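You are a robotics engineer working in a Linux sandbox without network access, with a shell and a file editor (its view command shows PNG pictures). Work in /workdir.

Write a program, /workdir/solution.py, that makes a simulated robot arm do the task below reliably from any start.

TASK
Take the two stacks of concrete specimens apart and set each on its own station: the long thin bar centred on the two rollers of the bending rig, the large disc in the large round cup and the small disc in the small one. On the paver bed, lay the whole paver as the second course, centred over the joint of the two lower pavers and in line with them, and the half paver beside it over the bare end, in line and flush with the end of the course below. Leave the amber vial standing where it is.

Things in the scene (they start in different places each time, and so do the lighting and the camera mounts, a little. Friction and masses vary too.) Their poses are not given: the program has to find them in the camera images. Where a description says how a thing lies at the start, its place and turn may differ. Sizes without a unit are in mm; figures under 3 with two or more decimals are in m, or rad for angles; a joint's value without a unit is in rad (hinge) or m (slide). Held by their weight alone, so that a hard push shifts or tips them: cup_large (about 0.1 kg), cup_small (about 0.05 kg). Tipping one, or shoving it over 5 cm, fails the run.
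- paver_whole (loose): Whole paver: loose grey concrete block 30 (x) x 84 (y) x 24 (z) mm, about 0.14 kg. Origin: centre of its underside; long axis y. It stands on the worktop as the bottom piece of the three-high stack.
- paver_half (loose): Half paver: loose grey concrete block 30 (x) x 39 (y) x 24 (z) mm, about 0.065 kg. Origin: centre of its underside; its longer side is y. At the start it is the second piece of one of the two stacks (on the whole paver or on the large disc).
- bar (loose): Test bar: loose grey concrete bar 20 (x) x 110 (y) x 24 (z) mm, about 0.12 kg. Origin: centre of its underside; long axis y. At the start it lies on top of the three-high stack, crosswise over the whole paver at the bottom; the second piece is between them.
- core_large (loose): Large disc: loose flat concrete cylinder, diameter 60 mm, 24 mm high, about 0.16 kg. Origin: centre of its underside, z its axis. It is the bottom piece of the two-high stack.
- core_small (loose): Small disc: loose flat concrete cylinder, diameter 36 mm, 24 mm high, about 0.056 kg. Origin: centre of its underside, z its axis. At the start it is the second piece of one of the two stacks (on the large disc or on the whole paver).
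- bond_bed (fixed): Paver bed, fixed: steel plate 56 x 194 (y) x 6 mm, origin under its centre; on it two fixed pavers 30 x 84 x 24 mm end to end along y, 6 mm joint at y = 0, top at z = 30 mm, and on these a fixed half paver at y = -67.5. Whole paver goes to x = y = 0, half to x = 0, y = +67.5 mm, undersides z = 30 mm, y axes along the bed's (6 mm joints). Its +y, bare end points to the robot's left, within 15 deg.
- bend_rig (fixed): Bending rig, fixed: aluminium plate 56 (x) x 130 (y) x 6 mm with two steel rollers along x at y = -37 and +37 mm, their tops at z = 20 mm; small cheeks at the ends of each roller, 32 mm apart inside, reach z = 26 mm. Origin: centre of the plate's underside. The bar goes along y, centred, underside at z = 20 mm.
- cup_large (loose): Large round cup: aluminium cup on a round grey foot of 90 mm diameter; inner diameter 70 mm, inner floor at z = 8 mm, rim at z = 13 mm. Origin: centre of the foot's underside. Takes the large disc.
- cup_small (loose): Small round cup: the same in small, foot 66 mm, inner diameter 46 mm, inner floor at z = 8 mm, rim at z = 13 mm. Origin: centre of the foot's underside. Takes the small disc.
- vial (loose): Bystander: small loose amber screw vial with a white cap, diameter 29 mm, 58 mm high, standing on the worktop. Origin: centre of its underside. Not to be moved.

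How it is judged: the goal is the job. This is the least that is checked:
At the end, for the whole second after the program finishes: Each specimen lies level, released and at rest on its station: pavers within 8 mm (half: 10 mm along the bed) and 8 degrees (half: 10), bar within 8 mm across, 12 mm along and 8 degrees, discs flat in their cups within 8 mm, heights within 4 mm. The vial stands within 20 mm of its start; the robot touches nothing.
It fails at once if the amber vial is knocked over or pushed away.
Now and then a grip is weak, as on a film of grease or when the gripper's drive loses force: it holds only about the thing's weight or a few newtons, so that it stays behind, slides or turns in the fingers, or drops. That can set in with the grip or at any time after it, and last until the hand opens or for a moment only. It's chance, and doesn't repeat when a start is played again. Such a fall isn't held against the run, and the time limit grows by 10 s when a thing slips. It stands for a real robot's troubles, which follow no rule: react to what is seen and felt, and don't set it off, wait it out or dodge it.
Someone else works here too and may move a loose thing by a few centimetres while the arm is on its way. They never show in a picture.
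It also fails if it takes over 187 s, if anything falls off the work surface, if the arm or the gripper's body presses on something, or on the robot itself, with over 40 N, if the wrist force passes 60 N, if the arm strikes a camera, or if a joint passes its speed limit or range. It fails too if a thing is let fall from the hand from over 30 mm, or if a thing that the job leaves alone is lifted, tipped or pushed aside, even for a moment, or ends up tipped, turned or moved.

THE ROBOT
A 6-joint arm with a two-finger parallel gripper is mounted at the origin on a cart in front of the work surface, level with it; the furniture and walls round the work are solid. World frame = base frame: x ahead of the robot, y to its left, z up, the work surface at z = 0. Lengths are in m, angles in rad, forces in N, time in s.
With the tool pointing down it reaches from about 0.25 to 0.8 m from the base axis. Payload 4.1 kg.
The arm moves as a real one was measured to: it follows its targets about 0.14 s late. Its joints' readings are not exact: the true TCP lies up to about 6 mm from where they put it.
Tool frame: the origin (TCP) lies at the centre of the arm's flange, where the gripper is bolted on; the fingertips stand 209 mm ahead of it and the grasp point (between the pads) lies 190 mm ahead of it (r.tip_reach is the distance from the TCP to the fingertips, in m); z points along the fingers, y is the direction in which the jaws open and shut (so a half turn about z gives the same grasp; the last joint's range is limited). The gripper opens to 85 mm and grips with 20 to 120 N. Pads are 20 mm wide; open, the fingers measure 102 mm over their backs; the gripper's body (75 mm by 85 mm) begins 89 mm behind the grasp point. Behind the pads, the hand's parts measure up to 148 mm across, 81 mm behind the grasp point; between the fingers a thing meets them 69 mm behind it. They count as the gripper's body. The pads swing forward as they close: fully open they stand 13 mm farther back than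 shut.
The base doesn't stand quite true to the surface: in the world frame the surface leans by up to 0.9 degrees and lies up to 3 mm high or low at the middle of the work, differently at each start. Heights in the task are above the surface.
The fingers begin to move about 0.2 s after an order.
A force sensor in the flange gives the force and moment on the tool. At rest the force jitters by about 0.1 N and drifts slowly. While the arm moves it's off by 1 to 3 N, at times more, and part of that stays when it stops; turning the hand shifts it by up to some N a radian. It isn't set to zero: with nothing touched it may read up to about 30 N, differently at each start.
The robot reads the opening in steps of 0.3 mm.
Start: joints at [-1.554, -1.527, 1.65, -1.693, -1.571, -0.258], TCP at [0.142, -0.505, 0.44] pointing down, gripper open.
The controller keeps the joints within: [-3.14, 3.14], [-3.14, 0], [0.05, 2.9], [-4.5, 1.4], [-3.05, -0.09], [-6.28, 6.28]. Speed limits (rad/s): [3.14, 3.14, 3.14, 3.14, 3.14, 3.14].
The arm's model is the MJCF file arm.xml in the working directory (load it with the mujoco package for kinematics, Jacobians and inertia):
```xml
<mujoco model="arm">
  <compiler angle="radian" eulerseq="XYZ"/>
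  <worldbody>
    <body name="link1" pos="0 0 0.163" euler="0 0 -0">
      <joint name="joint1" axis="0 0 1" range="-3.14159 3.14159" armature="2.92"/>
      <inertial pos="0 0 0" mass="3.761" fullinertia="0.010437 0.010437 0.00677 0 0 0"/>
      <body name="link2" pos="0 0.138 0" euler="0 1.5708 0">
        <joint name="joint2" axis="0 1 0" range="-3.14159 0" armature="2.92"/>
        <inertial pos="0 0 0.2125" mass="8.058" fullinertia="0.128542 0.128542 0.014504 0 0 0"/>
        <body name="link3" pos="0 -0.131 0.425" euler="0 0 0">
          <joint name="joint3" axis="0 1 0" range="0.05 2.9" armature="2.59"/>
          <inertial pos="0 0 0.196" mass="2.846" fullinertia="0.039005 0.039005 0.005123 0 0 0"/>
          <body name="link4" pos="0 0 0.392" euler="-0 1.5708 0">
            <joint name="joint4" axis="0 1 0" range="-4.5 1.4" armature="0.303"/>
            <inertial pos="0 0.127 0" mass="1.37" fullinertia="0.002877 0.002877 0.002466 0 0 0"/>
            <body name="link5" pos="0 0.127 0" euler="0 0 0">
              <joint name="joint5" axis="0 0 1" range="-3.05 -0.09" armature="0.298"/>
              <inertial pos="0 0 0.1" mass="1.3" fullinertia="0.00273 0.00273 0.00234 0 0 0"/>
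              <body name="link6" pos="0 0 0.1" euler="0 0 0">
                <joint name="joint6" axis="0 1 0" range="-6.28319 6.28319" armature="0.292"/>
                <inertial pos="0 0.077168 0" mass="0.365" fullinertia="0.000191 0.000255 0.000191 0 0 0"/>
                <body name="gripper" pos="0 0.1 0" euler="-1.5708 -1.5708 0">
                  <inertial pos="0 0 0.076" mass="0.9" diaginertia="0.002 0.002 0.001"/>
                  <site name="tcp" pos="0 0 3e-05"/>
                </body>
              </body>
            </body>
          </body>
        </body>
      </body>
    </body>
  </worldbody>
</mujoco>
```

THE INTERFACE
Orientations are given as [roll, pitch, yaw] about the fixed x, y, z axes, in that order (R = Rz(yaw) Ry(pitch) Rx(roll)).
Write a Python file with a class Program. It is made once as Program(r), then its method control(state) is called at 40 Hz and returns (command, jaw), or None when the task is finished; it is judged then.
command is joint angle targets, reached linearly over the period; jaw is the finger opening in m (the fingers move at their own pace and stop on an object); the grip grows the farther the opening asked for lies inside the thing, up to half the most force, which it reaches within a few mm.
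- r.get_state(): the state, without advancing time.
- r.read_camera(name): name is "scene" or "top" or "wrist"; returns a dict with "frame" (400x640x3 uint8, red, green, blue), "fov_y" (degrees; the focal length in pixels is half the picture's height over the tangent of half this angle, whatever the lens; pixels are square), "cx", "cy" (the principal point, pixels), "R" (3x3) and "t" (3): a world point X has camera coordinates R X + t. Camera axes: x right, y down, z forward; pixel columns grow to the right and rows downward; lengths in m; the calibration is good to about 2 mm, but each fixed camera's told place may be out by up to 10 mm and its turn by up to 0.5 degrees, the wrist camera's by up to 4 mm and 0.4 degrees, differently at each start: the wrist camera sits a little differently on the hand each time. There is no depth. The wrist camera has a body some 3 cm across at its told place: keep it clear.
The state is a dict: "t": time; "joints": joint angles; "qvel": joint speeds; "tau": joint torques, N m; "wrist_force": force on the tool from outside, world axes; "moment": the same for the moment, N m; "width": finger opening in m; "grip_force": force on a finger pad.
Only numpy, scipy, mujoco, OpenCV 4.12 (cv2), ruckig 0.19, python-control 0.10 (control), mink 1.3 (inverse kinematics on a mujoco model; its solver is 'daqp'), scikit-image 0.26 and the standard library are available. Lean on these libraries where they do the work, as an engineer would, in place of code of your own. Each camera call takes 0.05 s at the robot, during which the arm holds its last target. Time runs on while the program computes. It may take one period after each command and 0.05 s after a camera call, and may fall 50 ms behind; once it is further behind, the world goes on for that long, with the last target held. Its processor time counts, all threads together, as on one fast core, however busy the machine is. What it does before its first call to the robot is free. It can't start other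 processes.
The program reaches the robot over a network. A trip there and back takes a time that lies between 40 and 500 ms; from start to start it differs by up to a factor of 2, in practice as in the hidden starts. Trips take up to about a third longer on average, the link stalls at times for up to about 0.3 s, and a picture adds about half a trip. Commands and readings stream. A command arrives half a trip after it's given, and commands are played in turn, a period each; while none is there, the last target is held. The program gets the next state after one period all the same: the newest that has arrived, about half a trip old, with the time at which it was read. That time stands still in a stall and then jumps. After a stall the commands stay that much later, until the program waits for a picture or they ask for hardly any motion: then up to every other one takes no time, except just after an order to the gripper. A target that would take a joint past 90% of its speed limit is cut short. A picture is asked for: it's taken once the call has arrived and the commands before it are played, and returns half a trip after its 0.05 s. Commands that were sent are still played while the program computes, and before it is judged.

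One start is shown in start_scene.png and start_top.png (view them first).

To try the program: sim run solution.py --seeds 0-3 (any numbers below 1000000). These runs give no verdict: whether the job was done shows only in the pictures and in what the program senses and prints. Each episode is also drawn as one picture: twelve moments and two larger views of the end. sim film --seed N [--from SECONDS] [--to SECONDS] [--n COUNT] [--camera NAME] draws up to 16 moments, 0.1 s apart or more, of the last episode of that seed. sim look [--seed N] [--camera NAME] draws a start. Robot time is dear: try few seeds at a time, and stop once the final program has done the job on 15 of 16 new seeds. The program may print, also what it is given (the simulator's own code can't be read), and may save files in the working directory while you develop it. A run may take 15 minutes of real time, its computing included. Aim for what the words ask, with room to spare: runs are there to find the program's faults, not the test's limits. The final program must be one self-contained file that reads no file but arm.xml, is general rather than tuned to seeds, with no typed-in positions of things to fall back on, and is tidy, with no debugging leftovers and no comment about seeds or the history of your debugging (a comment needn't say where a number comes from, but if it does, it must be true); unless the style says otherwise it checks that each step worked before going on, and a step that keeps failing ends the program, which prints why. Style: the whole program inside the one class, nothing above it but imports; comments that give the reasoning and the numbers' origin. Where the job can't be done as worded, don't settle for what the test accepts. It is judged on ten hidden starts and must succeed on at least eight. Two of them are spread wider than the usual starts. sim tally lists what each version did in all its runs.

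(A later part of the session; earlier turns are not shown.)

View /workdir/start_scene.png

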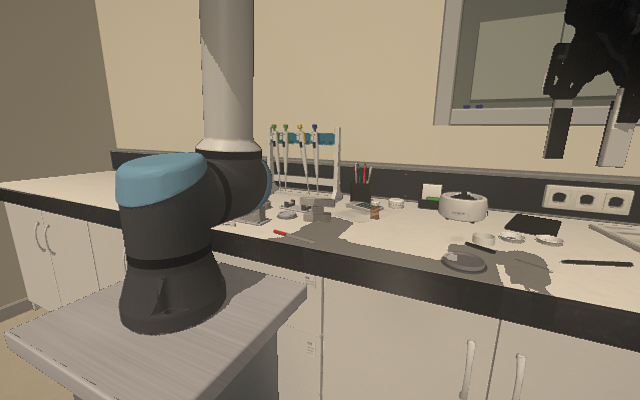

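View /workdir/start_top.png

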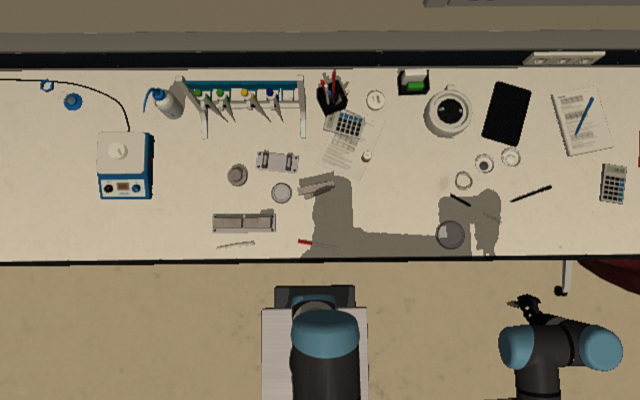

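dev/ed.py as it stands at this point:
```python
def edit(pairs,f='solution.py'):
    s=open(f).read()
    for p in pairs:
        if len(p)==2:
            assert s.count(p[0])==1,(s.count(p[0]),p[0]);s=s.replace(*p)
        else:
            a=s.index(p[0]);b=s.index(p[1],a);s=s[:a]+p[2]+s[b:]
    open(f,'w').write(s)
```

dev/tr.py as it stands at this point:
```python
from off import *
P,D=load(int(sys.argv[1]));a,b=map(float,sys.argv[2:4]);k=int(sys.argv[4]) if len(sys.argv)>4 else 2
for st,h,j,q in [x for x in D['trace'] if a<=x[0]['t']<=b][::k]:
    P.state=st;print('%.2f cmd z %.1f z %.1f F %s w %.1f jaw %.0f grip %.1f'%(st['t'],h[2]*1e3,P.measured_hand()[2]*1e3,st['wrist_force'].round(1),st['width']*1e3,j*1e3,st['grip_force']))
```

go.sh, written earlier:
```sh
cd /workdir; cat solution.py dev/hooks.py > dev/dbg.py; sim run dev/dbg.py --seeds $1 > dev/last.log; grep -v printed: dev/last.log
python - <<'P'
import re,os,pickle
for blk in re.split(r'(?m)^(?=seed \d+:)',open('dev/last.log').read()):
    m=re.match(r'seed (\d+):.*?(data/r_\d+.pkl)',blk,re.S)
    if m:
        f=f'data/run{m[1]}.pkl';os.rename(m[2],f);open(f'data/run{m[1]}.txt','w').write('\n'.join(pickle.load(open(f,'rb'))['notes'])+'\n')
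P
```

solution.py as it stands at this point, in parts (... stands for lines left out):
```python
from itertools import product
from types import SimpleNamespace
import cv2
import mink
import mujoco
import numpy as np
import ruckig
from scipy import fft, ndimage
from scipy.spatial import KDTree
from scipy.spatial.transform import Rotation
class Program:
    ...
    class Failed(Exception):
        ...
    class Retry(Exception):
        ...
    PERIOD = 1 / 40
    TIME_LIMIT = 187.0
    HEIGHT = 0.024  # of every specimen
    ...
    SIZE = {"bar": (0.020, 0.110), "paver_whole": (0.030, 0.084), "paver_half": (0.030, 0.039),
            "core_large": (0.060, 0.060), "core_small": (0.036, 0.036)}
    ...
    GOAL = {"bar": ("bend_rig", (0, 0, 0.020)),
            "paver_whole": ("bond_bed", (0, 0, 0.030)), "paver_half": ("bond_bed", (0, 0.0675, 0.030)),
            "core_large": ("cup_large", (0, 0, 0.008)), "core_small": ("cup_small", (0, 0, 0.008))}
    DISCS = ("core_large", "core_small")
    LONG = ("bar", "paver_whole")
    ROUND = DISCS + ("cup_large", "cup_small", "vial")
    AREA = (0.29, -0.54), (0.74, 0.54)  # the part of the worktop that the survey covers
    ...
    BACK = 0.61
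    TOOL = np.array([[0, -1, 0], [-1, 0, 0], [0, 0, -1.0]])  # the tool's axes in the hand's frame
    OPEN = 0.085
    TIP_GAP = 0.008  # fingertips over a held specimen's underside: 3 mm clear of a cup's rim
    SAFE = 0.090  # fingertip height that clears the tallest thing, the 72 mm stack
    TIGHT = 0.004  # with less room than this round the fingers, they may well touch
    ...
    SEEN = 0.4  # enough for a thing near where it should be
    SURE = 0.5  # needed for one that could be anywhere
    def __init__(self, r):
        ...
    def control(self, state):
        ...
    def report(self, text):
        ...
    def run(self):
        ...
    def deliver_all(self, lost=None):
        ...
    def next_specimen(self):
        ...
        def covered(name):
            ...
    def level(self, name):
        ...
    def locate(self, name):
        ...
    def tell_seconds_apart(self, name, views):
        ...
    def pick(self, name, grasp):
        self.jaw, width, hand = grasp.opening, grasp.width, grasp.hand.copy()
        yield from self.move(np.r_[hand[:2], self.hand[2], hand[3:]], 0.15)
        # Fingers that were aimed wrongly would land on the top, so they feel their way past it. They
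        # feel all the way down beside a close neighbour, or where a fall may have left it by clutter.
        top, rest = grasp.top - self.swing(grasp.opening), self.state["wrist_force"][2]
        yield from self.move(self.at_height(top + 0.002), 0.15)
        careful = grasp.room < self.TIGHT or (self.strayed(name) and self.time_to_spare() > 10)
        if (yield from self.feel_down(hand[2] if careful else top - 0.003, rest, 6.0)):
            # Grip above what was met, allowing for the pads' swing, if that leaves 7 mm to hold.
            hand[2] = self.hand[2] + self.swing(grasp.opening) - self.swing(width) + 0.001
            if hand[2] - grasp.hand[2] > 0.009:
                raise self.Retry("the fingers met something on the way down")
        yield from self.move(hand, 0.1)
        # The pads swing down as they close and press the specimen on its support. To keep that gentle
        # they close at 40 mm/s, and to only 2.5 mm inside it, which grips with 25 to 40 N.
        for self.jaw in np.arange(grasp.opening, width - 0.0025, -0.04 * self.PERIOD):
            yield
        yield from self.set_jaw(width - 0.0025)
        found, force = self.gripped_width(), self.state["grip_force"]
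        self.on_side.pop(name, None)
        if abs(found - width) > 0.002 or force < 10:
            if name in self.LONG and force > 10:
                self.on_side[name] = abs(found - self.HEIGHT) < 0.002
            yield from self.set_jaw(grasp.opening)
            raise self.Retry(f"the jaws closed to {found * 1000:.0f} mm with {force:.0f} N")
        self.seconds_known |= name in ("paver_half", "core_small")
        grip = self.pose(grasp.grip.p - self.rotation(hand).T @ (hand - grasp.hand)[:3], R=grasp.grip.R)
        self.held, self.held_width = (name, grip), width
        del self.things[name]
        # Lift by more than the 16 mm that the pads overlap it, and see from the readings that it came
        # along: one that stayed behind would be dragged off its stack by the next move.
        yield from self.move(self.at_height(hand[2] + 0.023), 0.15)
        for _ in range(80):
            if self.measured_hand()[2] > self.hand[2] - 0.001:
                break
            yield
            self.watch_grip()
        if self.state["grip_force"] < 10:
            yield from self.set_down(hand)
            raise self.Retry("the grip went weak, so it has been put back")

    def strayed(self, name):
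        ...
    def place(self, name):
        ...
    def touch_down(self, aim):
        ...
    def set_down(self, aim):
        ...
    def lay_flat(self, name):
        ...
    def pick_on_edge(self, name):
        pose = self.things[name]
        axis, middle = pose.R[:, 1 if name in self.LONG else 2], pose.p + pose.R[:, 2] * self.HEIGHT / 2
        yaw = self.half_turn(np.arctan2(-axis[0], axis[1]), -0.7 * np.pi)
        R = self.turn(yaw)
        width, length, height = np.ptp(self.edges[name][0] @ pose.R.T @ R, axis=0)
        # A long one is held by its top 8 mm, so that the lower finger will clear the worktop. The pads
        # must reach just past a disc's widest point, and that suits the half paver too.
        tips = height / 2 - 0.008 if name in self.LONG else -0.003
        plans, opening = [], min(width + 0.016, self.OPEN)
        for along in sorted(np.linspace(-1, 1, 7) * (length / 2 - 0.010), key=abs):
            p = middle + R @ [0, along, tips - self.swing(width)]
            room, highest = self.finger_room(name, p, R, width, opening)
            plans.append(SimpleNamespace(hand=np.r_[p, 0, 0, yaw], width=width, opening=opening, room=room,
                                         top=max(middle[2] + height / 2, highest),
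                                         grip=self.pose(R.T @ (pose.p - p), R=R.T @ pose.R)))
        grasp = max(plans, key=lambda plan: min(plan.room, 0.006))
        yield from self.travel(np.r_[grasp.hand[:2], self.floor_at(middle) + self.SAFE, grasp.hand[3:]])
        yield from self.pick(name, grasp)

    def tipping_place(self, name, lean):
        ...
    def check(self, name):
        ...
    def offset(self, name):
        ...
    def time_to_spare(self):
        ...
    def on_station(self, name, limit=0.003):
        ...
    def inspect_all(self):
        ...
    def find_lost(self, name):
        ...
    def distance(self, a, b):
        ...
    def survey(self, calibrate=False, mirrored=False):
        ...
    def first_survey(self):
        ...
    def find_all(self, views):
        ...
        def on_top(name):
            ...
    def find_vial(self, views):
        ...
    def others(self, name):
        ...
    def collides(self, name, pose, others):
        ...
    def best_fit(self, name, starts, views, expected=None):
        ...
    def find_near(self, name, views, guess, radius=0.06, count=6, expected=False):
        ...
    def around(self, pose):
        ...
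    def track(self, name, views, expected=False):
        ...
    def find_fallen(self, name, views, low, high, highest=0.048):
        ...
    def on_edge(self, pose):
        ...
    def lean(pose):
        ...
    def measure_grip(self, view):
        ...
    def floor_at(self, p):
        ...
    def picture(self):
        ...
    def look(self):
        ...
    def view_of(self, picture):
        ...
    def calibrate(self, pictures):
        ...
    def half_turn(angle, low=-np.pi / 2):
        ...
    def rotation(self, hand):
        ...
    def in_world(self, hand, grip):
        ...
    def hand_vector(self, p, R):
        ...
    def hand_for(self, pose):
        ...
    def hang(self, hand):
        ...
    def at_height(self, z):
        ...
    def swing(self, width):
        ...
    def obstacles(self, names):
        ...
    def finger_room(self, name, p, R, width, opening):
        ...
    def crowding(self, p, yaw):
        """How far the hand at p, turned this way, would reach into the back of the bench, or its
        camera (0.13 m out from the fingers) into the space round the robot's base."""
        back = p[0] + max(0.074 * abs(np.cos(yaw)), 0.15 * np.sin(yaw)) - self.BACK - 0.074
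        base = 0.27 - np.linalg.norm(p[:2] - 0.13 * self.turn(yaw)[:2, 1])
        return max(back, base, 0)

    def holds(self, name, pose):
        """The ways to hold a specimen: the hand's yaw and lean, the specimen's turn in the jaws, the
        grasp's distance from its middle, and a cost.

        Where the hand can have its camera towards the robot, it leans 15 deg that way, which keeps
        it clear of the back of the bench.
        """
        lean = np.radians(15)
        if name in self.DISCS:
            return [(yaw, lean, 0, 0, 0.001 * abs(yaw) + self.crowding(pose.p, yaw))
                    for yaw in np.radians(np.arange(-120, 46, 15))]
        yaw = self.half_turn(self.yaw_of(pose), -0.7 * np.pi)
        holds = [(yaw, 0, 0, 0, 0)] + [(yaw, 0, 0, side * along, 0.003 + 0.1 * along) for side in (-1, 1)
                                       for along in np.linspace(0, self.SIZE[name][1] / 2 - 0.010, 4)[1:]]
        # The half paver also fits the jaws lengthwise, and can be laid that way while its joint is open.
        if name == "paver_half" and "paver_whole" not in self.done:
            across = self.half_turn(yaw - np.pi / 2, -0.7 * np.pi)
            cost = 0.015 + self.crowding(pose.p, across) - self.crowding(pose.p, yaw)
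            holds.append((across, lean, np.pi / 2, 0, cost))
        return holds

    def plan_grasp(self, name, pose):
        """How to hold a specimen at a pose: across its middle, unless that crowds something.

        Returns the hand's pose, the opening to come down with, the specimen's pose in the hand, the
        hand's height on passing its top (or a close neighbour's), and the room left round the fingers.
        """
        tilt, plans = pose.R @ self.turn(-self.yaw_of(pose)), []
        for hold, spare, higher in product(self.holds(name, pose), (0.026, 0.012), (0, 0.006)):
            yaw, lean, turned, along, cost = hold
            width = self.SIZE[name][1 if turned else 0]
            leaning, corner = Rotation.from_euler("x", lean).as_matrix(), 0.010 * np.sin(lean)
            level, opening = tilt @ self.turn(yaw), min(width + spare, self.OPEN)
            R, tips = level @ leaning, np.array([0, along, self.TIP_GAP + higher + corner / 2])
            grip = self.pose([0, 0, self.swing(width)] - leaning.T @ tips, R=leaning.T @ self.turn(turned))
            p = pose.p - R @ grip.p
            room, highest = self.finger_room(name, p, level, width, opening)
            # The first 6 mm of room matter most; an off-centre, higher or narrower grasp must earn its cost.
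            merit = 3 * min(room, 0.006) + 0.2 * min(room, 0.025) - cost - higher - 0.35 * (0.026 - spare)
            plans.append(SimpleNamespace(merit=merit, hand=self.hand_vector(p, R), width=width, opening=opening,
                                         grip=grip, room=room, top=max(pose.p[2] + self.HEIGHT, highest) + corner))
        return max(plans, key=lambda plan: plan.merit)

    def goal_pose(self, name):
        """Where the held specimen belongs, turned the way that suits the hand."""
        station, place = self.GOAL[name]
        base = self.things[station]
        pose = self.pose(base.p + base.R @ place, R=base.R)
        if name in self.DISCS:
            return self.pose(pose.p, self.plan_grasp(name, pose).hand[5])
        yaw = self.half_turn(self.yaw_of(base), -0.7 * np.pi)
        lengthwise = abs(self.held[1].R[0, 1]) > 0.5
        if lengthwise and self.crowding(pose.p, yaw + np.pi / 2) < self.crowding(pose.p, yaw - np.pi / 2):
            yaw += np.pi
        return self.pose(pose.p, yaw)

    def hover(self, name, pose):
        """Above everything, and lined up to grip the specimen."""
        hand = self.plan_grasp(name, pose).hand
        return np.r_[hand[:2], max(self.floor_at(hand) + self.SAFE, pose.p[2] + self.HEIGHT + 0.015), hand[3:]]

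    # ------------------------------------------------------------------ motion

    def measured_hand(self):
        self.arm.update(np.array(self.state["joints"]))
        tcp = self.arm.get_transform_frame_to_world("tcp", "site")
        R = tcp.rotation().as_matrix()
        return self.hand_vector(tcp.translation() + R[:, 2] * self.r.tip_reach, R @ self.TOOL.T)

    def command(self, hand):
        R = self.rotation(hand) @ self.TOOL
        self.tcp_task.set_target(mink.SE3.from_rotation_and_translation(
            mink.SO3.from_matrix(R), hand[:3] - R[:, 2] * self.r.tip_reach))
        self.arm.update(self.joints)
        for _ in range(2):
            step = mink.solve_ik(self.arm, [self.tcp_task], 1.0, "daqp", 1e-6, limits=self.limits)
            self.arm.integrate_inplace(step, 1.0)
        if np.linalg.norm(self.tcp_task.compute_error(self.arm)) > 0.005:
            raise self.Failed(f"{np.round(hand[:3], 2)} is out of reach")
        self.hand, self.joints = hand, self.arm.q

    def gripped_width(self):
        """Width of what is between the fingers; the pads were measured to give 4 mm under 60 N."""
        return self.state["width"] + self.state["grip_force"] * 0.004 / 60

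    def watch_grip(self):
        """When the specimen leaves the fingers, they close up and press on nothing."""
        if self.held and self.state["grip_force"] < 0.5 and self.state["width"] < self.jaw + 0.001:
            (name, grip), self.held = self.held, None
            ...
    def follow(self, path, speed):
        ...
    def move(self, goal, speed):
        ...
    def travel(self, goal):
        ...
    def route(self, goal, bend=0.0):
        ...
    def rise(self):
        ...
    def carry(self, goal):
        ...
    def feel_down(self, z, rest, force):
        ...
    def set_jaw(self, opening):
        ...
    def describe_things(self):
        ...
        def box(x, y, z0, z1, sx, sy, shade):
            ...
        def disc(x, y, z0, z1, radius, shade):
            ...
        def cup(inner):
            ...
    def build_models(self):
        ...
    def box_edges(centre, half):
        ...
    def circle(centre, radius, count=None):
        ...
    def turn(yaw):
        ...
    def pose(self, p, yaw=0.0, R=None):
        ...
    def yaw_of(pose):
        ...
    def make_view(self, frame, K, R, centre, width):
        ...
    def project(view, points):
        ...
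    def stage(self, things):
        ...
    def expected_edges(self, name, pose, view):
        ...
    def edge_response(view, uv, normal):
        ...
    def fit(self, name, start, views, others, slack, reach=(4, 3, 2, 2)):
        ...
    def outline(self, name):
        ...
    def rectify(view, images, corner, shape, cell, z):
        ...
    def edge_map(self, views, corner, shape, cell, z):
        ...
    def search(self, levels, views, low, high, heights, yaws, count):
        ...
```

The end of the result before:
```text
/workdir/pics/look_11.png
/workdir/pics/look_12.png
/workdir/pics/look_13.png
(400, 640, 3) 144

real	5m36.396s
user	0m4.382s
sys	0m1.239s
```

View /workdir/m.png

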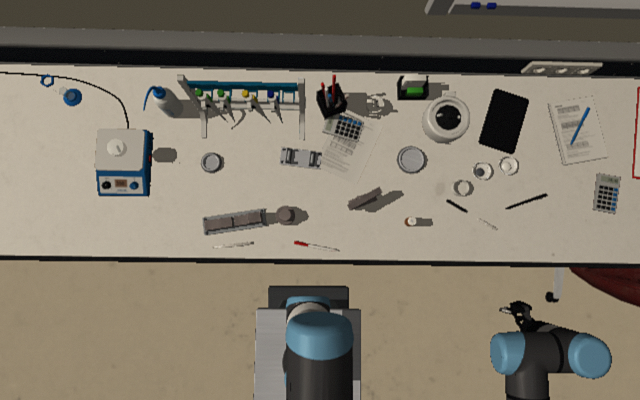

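```bash
cd /workdir; python - <<'E'
import cv2,numpy as np
F=[l.split()[-1] for l in open('/workdir/dev/looks2.txt')]
T=[]
for s,f in zip(range(600,744),F):
    c=cv2.imread(f)[90:180,175:325];c=cv2.resize(c,None,fx=1.33,fy=1.33,interpolation=cv2.INTER_CUBIC)
    c=cv2.convertScaleAbs(c,alpha=200/np.median(c));cv2.putText(c,str(s),(0,115),0,.45,(0,0,255),1);T.append(c)
for k in (0,1):cv2.imwrite(f'm{k}.png',np.vstack([np.hstack(T[k*72+i:k*72+i+8]) for i in range(0,72,8)]))
E
```

View /workdir/m0.png

View /workdir/m1.png

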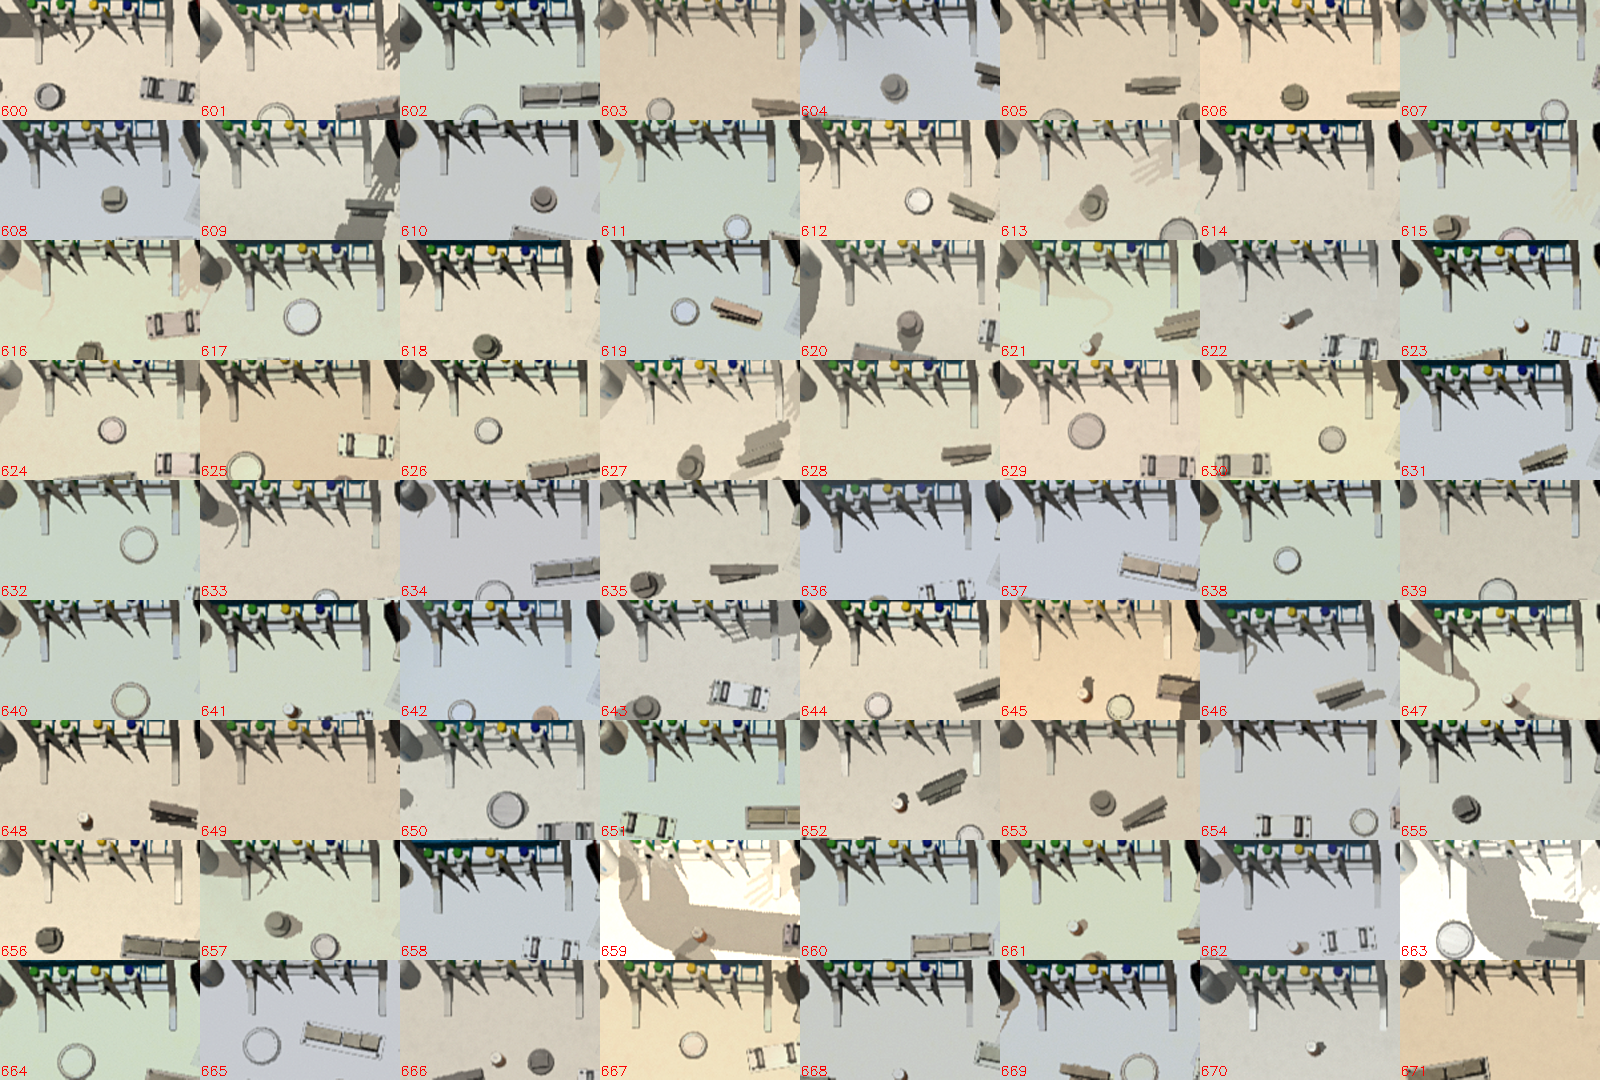

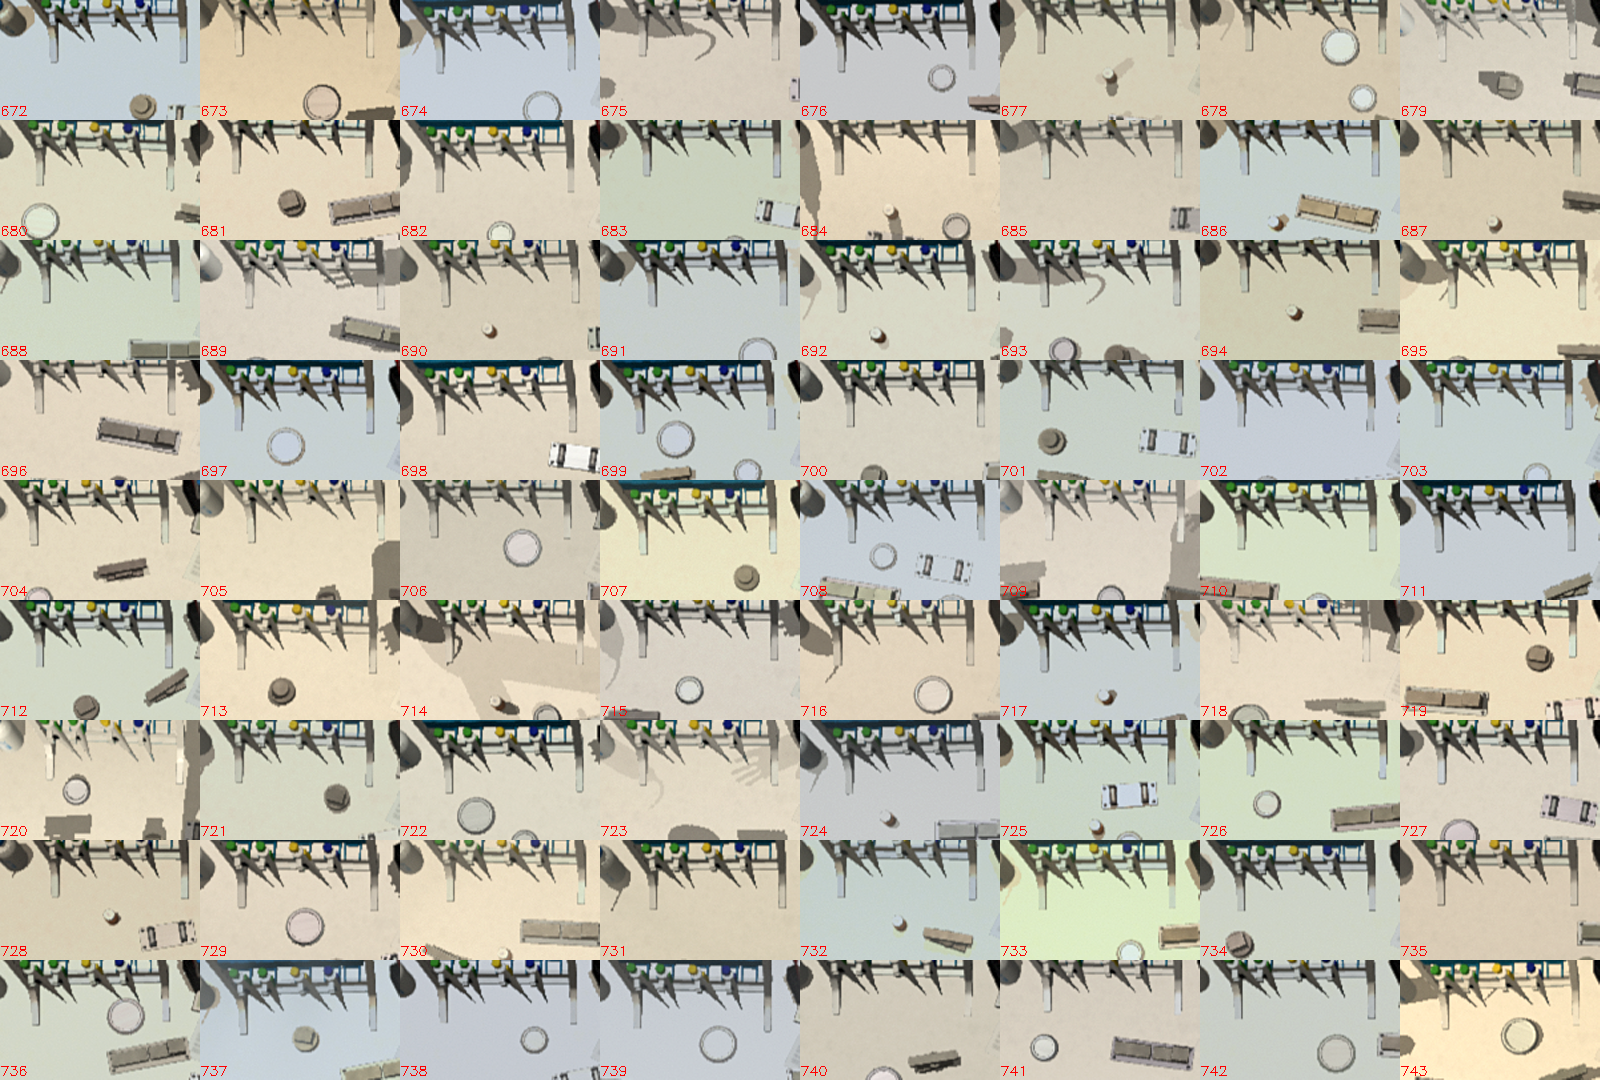

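```bash
cd /workdir; cat > dev/e92.py <<'E'
import sys;sys.path.insert(0,'dev')
from ed import edit
s=open('solution.py').read()
a=s.index('    def holds(self');b=s.index('    # ------------------------------------------------------------------ motion')
s=s[:a]+'''    def holds(self, name, pose):
        """The ways to hold a specimen: the hand's yaw, lean and roll, the specimen's turn in the jaws,
        the grasp's distance from its middle, and a cost.

        Where the hand can have its camera towards the robot, it leans that way to keep clear of the
        back of the bench: 15 deg, or 25 deg if the specimen or its station is at the very back.
        """
        place = self.place_of(name)
        lean = np.radians(15 if max(pose.p[0], place.p[0]) < self.BACK + 0.045 else 25)
        if name in self.DISCS:
            return [(yaw, lean, 0, 0, 0, 0.001 * abs(yaw) + self.crowding(pose.p, yaw))
                    for yaw in np.radians(np.arange(-120, 46, 15))]
        # Across a block the hand has its wide side to the back. That side is 0.1 m above the tips, and
        # may pass the usual limit by 10 mm; for more, the hand rolls away, as far as leaves the upper
        # pad 6 mm of the block to hold.
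        (width, length), depth = self.SIZE[name], self.HEIGHT - self.TIP_GAP
        yaw = self.half_turn(self.yaw_of(pose), -0.7 * np.pi)
        excess = max(p.p[0] + 0.074 * np.cos(a) - self.BACK - 0.074 for p, a in ((pose, yaw), (place, 0)))
        roll = min(np.arcsin(np.clip((excess - 0.010) / 0.1, 0, 1)),
                   np.arccos(0.006 / np.hypot(width, depth)) - np.arctan2(width, depth))
        holds = [(yaw, 0, roll, 0, along, 0.003 + 0.1 * abs(along) if along else 0)
                 for along in np.arange(-3, 4) / 3 * (length / 2 - 0.010)]
        # The half paver also fits the jaws lengthwise, and can be laid that way while its joint is open.
        if name == "paver_half" and "paver_whole" not in self.done:
            across = self.half_turn(yaw - np.pi / 2, -0.7 * np.pi)
            holds.append((across, lean, 0, np.pi / 2, 0, 0.015 + self.crowding(pose.p, across) - max(excess, 0)))
        return holds

    def plan_grasp(self, name, pose):
        """How to hold a specimen at a pose: across its middle, unless that crowds something.

        Returns the hand's pose, the opening to come down with, the specimen's pose in the hand, the
        hand's height on passing its top (or a close neighbour's), and the room left round the fingers.
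        """
        tilt, plans = pose.R @ self.turn(-self.yaw_of(pose)), []
        for hold, spare, higher in product(self.holds(name, pose), (0.026, 0.012), (0, 0.006)):
            yaw, lean, roll, turned, along, cost = hold
            if roll and higher:
                continue
            # Rolled jaws hold a block between the lower fingertip and the top edge opposite.
            flat, jaws = self.SIZE[name][1 if turned else 0], np.array([np.cos(roll), 0, np.sin(roll)])
            width, corner = jaws @ [flat, 0, self.HEIGHT - self.TIP_GAP], 0.010 * np.sin(lean)
            tips = [-flat / 2, along, self.TIP_GAP + higher + corner / 2] + jaws * width / 2
            rolling, leaning = (Rotation.from_euler("yx", [-roll, a]).as_matrix() for a in (0, lean))
            level, opening = tilt @ self.turn(yaw), min(width + spare, self.OPEN)
            grip = self.pose([0, 0, self.swing(width)] - leaning.T @ tips, R=leaning.T @ self.turn(turned))
            p = pose.p - level @ leaning @ grip.p
            room, highest = self.finger_room(name, p, level @ rolling, width, opening)
            # The first 6 mm of room matter most; an off-centre, higher or narrower grasp must earn its cost.
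            merit = 3 * min(room, 0.006) + 0.2 * min(room, 0.025) - cost - higher - 0.35 * (0.026 - spare)
            plans.append(SimpleNamespace(
                merit=merit, hand=self.hand_vector(p, level @ leaning), width=width, flat=flat, opening=opening,
                grip=grip, room=room, top=max(pose.p[2] + self.HEIGHT, highest) + corner + jaws[2] * opening / 2,
                slant=np.r_[self.turn(yaw)[:, 0] * -np.tan(roll) + [0, 0, 1], 0, 0, 0]))
        return max(plans, key=lambda plan: plan.merit)

    def place_of(self, name):
        station, place = self.GOAL[name]
        base = self.things[station]
        return self.pose(base.p + base.R @ place, R=base.R)

    def goal_pose(self, name):
        """Where the held specimen belongs, turned the way that suits the hand."""
        place = self.place_of(name)
        if name in self.DISCS:
            return self.pose(place.p, self.plan_grasp(name, place).hand[5])
        yaw = self.half_turn(self.yaw_of(place), -0.7 * np.pi)
        lengthwise = abs(self.held[1].R[0, 1]) > 0.5
        if lengthwise and self.crowding(place.p, yaw + np.pi / 2) < self.crowding(place.p, yaw - np.pi / 2):
            yaw += np.pi
        return self.pose(place.p, yaw)

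    def hover(self, name, pose):
        """Above everything, and lined up to grip the specimen; a rolled hand comes in on a slant."""
        grasp = self.plan_grasp(name, pose)
        z = max(self.floor_at(grasp.hand) + self.SAFE, pose.p[2] + self.HEIGHT + 0.015)
        return self.above(grasp, z)

    @staticmethod
    def above(grasp, z):
        hand = np.r_[grasp.hand[:2], grasp.top, grasp.hand[3:]]
        return hand + grasp.slant * (z - grasp.top)

'''+s[b:]
open('solution.py','w').write(s)
edit([
("""        yield from self.move(np.r_[hand[:2], self.hand[2], hand[3:]], 0.15)
        # Fingers that were aimed wrongly would land on the top, so they feel their way past it. They
        # feel all the way down beside a close neighbour, or where a fall may have left it by clutter.
""","""        yield from self.move(self.above(grasp, self.hand[2]), 0.15)
        # Fingers that were aimed wrongly would land on the top, so they feel their way past it. They feel
        # all the way down if rolled, beside a close neighbour, or where a fall may have left it by clutter.
"""),
("""        yield from self.move(self.at_height(top + 0.002), 0.15)
        careful = grasp.room < self.TIGHT or (self.strayed(name) and self.time_to_spare() > 10)
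""","""        yield from self.move(np.r_[hand[:2], top + 0.002, hand[3:]], 0.15)
        rolled = width > grasp.flat + 0.001
        careful = rolled or grasp.room < self.TIGHT or (self.strayed(name) and self.time_to_spare() > 10)
"""),
("""        for self.jaw in np.arange(grasp.opening, width - 0.0025, -0.04 * self.PERIOD):
            yield
        yield from self.set_jaw(width - 0.0025)
""","""        for self.jaw in np.arange(grasp.opening, grasp.flat - 0.0025, -0.04 * self.PERIOD):
            yield
        yield from self.set_jaw(grasp.flat - 0.0025)
"""),
("if abs(found - width) > 0.002 or force < 10:","if not grasp.flat - 0.002 < found < width + 0.002 or force < 10:"),
("""        self.held, self.held_width = (name, grip), width
""","""        if rolled and found < (width + grasp.flat) / 2:  # the block has turned to lie flat on the pads
            grip, width = self.pose([0, grip.p[1], self.swing(found) - self.TIP_GAP]), grasp.flat
        self.held, self.held_width = (name, grip), width
"""),
("yield from self.move(self.at_height(hand[2] + 0.023), 0.15)","yield from self.move(hand + 0.023 * grasp.slant, 0.15)"),
("""            plans.append(SimpleNamespace(hand=np.r_[p, 0, 0, yaw], width=width, opening=opening, room=room,
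                                         top=max(middle[2] + height / 2, highest),
""","""            plans.append(SimpleNamespace(hand=np.r_[p, 0, 0, yaw], width=width, flat=width, opening=opening,
                                         room=room, top=max(middle[2] + height / 2, highest), slant=np.eye(6)[2],
"""),
("yield from self.travel(np.r_[grasp.hand[:2], self.floor_at(middle) + self.SAFE, grasp.hand[3:]])","yield from self.travel(self.above(grasp, self.floor_at(middle) + self.SAFE))"),
])
E
python dev/e92.py; awk 'length>120' solution.py
cat > dev/wid.py <<'E'

Base3=Program
class Program(Base3):
    def pick(s,name,g):
        yield from super().pick(name,g)
        s.report('  grip %s at x %.3f roll %.1f: planned %.1f flat %.1f found %.1f F %.0f held %.1f'%(name,g.hand[0],np.degrees(np.arctan(np.hypot(*g.slant[:2]))),g.width*1e3,g.flat*1e3,s.gripped_width()*1e3,s.state['grip_force'],s.held_width*1e3))
    def touch_down(s,aim):
        s.report('  before touch x %.3f width %.1f'%(aim[0],s.gripped_width()*1e3))
        yield from super().touch_down(aim)
E
bash dev/go.sh 505 dev/wid.py
```

```text
seed 505: ran (141.77 s, 6.5 s of it while the program computed)
  peaks (forces smoothed over 0.04 s; joint_speed as a share of its limit): {'wrist_N': 20.15, 'joint_speed': 0.48}
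      30.9 s    grip bar at x 0.673 roll 25.1: planned 24.9 flat 20.0 found 23.0 F 53 held 24.9
      33.2 s    before touch x 0.515 width 23.0
      39.7 s  bar lies 0.2 mm and 0.1 deg from its place
      50.0 s    grip paver_half at x 0.519 roll 0.0: planned 30.0 flat 30.0 found 30.3 F 30 held 30.0
      52.4 s    before touch x 0.394 width 30.0
      59.5 s  paver_half lies 0.4 mm and 0.2 deg from its place
      70.1 s    grip core_small at x 0.676 roll 0.0: planned 36.0 flat 36.0 found 35.6 F 22 held 36.0
      74.6 s    before touch x 0.415 width 35.6
      80.8 s  core_small lies 1.1 mm and 0.0 deg from its place
      97.9 s    grip paver_whole at x 0.673 roll 17.9: planned 33.5 flat 30.0 found 32.1 F 51 held 33.5
     101.1 s    before touch x 0.410 width 32.1
     107.5 s  paver_whole lies 0.4 mm and 0.0 deg from its place
     117.8 s    grip core_large at x 0.521 roll 0.0: planned 60.0 flat 60.0 found 59.5 F 23 held 60.0
     122.0 s    before touch x 0.562 width 59.5
     138.5 s  finished: all five specimens seen on their stations
    data/r_68317724.pkl
seed 505 drawn, picture: /workdir/pics/film_91_505.png
1 run
```

```bash
cd /workdir; python dev/tr.py 505 28.5 31 5; echo; python dev/tr.py 505 33.2 37.6 10; echo; python dev/tr.py 505 95.5 98 6; echo;python dev/tr.py 505 101 105.6 10; sim film --seed 505 --from 28.5 --to 38.5 --n 12 --camera wrist; grep feel data/run505.txt
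```

```text
28.50 cmd z 64.1 z 64.4 F [ 3.7 -0.6 -4.7] w 50.8 jaw 43 grip 0.0
28.62 cmd z 64.1 z 64.2 F [ 3.5 -0.9 -4.9] w 50.8 jaw 38 grip 0.0
28.75 cmd z 64.1 z 64.1 F [ 3.7 -0.7 -5. ] w 50.8 jaw 33 grip 0.0
28.86 cmd z 64.1 z 64.1 F [ 3.9 -0.8 -4.8] w 50.8 jaw 28 grip 0.0
28.99 cmd z 64.1 z 64.1 F [ 3.8 -1.  -4.7] w 46.0 jaw 23 grip 0.0
29.12 cmd z 64.1 z 64.1 F [ 3.9 -0.8 -4.9] w 41.3 jaw 18 grip 0.0
29.23 cmd z 64.1 z 64.1 F [ 3.7 -0.8 -4.9] w 36.1 jaw 18 grip 0.0
29.23 cmd z 64.1 z 64.1 F [ 3.7 -0.8 -4.9] w 36.1 jaw 18 grip 0.0
29.50 cmd z 64.1 z 64.1 F [ 3.6 -0.7 -5. ] w 26.3 jaw 18 grip 0.0
29.62 cmd z 64.1 z 64.4 F [ 1.1 -1.6  0.4] w 21.8 jaw 18 grip 31.4
29.73 cmd z 64.1 z 64.5 F [ 2.3 -1.3 -0.6] w 20.8 jaw 18 grip 41.0
29.87 cmd z 66.4 z 64.7 F [ 0.9 -1.   1.4] w 19.4 jaw 18 grip 54.6
30.00 cmd z 76.6 z 64.6 F [ 0.9 -0.9  1.2] w 19.4 jaw 18 grip 54.6
30.12 cmd z 85.7 z 64.6 F [ 0.7 -1.1  1.3] w 19.4 jaw 18 grip 54.6
30.24 cmd z 87.1 z 64.6 F [ 0.7 -1.1  1.2] w 19.4 jaw 18 grip 54.6
30.37 cmd z 87.1 z 64.8 F [ 4.8 -0.5 -3.8] w 19.4 jaw 18 grip 53.4
30.50 cmd z 87.1 z 68.3 F [ 5.1 -0.9 -6.9] w 19.4 jaw 18 grip 53.1
30.62 cmd z 87.1 z 77.2 F [ 3.7 -0.8 -7.2] w 19.4 jaw 18 grip 53.1
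30.73 cmd z 87.1 z 84.3 F [ 3.7 -0.8 -6.5] w 19.4 jaw 18 grip 53.1
30.88 cmd z 87.0 z 86.6 F [ 4.2 -0.5 -6.2] w 19.4 jaw 18 grip 53.1
31.00 cmd z 82.8 z 86.8 F [ 4.  -0.6 -6.2] w 19.4 jaw 18 grip 53.1

33.21 cmd z 57.4 z 57.3 F [ 4.9 -0.5 -6.7] w 19.4 jaw 18 grip 53.1
33.47 cmd z 57.4 z 57.2 F [ 4.9 -0.5 -6.7] w 19.4 jaw 24 grip 53.1
33.72 cmd z 43.8 z 57.2 F [ 4.7 -0.6 -6.7] w 19.4 jaw 24 grip 53.1
33.96 cmd z 40.4 z 57.0 F [ 4.6 -0.7 -6.2] w 19.4 jaw 24 grip 53.1
34.22 cmd z 40.4 z 44.8 F [ 4.3 -0.8 -6.3] w 24.2 jaw 24 grip 7.7
34.47 cmd z 39.3 z 40.3 F [ 4.6 -1.4 -6.1] w 24.2 jaw 24 grip 7.7
34.72 cmd z 39.2 z 40.2 F [ 4.8 -1.3 -6. ] w 24.2 jaw 24 grip 7.7
34.97 cmd z 38.3 z 39.3 F [ 4.5 -1.2 -6.2] w 24.2 jaw 24 grip 7.7
35.22 cmd z 38.0 z 39.0 F [ 4.  -1.5 -5.9] w 24.2 jaw 24 grip 7.7
35.47 cmd z 37.3 z 38.3 F [ 3.9 -1.  -6.1] w 24.2 jaw 24 grip 7.7
35.72 cmd z 36.9 z 37.9 F [ 4.5 -1.1 -6. ] w 24.2 jaw 24 grip 7.7
35.96 cmd z 36.2 z 37.2 F [ 4.1 -1.1 -5.8] w 24.2 jaw 24 grip 7.7
36.21 cmd z 35.7 z 36.7 F [ 4.  -0.6 -5.7] w 24.2 jaw 24 grip 7.7
36.31 cmd z 35.4 z 36.4 F [ 4.  -0.8 -5.4] w 24.2 jaw 24 grip 7.7
36.72 cmd z 34.7 z 35.7 F [ 4.6 -0.4 -5.5] w 24.2 jaw 24 grip 7.7
36.97 cmd z 34.5 z 35.5 F [ 4.5 -0.6 -5. ] w 24.2 jaw 24 grip 7.9
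37.19 cmd z 35.1 z 35.2 F [ 2.7 -0.2  0.3] w 24.2 jaw 24 grip 9.3
37.46 cmd z 35.3 z 35.1 F [0.8 0.3 4.8] w 24.2 jaw 47 grip 10.4

95.50 cmd z 15.0 z 15.7 F [ 4.2 -0.4 -5. ] w 59.3 jaw 58 grip 0.0
95.65 cmd z 15.0 z 15.3 F [ 4.3 -0.7 -5.3] w 59.3 jaw 52 grip 0.0
95.80 cmd z 15.0 z 15.1 F [ 4.2 -0.6 -4.9] w 59.3 jaw 46 grip 0.0
95.95 cmd z 15.0 z 15.0 F [ 4.2 -0.4 -4.8] w 59.3 jaw 40 grip 0.0
96.10 cmd z 15.0 z 15.0 F [ 4.1 -0.5 -4.8] w 57.6 jaw 34 grip 0.0
96.24 cmd z 15.0 z 14.9 F [ 4.1 -0.4 -5. ] w 51.8 jaw 28 grip 0.0
96.39 cmd z 15.0 z 15.0 F [ 4.2 -0.3 -4.8] w 45.7 jaw 28 grip 0.0
96.55 cmd z 15.0 z 15.0 F [ 4.1 -0.2 -4.7] w 39.6 jaw 28 grip 0.0
96.69 cmd z 15.0 z 15.0 F [ 5.6 -0.3 -3.5] w 33.8 jaw 28 grip 1.1
96.84 cmd z 15.0 z 15.6 F [ 0.7 -0.6  3.8] w 29.0 jaw 28 grip 51.0
97.00 cmd z 15.1 z 15.7 F [ 0.8 -0.4  3.5] w 28.6 jaw 28 grip 53.5
97.14 cmd z 23.1 z 15.7 F [ 0.6 -0.5  3.5] w 28.6 jaw 28 grip 53.5
97.30 cmd z 35.9 z 15.7 F [ 0.9 -0.5  3.4] w 28.6 jaw 28 grip 53.5
97.42 cmd z 38.0 z 15.7 F [ 1.7 -0.5  2.1] w 28.6 jaw 28 grip 53.2
97.59 cmd z 38.0 z 18.9 F [ 4.7  0.2 -7.6] w 28.6 jaw 28 grip 51.3
97.74 cmd z 38.0 z 30.4 F [ 5.  -0.6 -7.1] w 28.6 jaw 28 grip 51.3
97.90 cmd z 38.0 z 36.9 F [ 4.3 -0.5 -6.7] w 28.6 jaw 28 grip 51.3

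101.10 cmd z 82.4 z 82.2 F [ 4.  -1.6 -7.5] w 28.6 jaw 28 grip 51.3
101.34 cmd z 78.3 z 82.2 F [ 4.1 -1.5 -7.5] w 28.6 jaw 33 grip 51.3
101.60 cmd z 58.5 z 82.2 F [ 4.1 -1.7 -7.8] w 28.6 jaw 33 grip 51.3
101.85 cmd z 47.3 z 77.0 F [ 3.7 -1.  -6.5] w 32.7 jaw 33 grip 7.5
102.09 cmd z 47.3 z 59.1 F [ 4.3 -0.8 -6.5] w 32.7 jaw 33 grip 7.3
102.33 cmd z 46.9 z 47.9 F [ 3.9 -0.5 -6.6] w 32.7 jaw 33 grip 7.3
102.59 cmd z 46.2 z 47.2 F [ 3.9 -0.9 -6.4] w 32.7 jaw 33 grip 7.3
102.85 cmd z 45.7 z 46.7 F [ 3.9 -0.9 -6.1] w 32.7 jaw 33 grip 7.3
103.09 cmd z 45.0 z 46.0 F [ 4.  -0.8 -6. ] w 32.7 jaw 33 grip 7.3
103.35 cmd z 44.5 z 45.5 F [ 4.5 -0.8 -6.4] w 32.7 jaw 33 grip 7.3
103.59 cmd z 43.9 z 44.9 F [ 4.1 -1.1 -5.7] w 32.7 jaw 33 grip 7.3
103.83 cmd z 43.4 z 44.4 F [ 4.2 -0.6 -5.9] w 32.7 jaw 33 grip 7.3
104.09 cmd z 42.8 z 43.8 F [ 4.5 -0.6 -5.4] w 32.7 jaw 33 grip 7.3
104.35 cmd z 42.2 z 43.2 F [ 4.3 -0.4 -5.4] w 32.7 jaw 33 grip 7.3
104.58 cmd z 41.7 z 42.7 F [ 4.2 -0.8 -5.8] w 32.7 jaw 33 grip 7.3
104.85 cmd z 41.1 z 42.1 F [ 4.1 -1.  -5.9] w 32.7 jaw 33 grip 7.3
105.08 cmd z 41.5 z 41.7 F [ 2.1 -1.6 -2. ] w 32.7 jaw 33 grip 8.3
105.35 cmd z 41.7 z 41.5 F [-1.3 -2.4  6. ] w 32.7 jaw 55 grip 9.7
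105.60 cmd z 41.7 z 41.7 F [ 4.7 -0.1 -3.7] w 32.7 jaw 55 grip 7.8
picture: /workdir/pics/part_9_505.png
  28.3   feel False from 20.5 end 0.0 above limit
  37.3   feel True from 12.0 end 6.9 above limit
  47.3   feel False from 5.0 end 0.0 above limit
  57.2   feel True from 12.0 end 5.1 above limit
  67.4   feel False from 5.0 end 0.0 above limit
  78.3   feel True from 12.0 end 8.9 above limit
  95.5   feel False from 17.9 end 0.0 above limit
 105.2   feel True from 12.0 end 6.4 above limit
 115.1   feel False from 5.0 end 0.0 above limit
 126.1   feel True from 12.0 end 7.6 above limit
```

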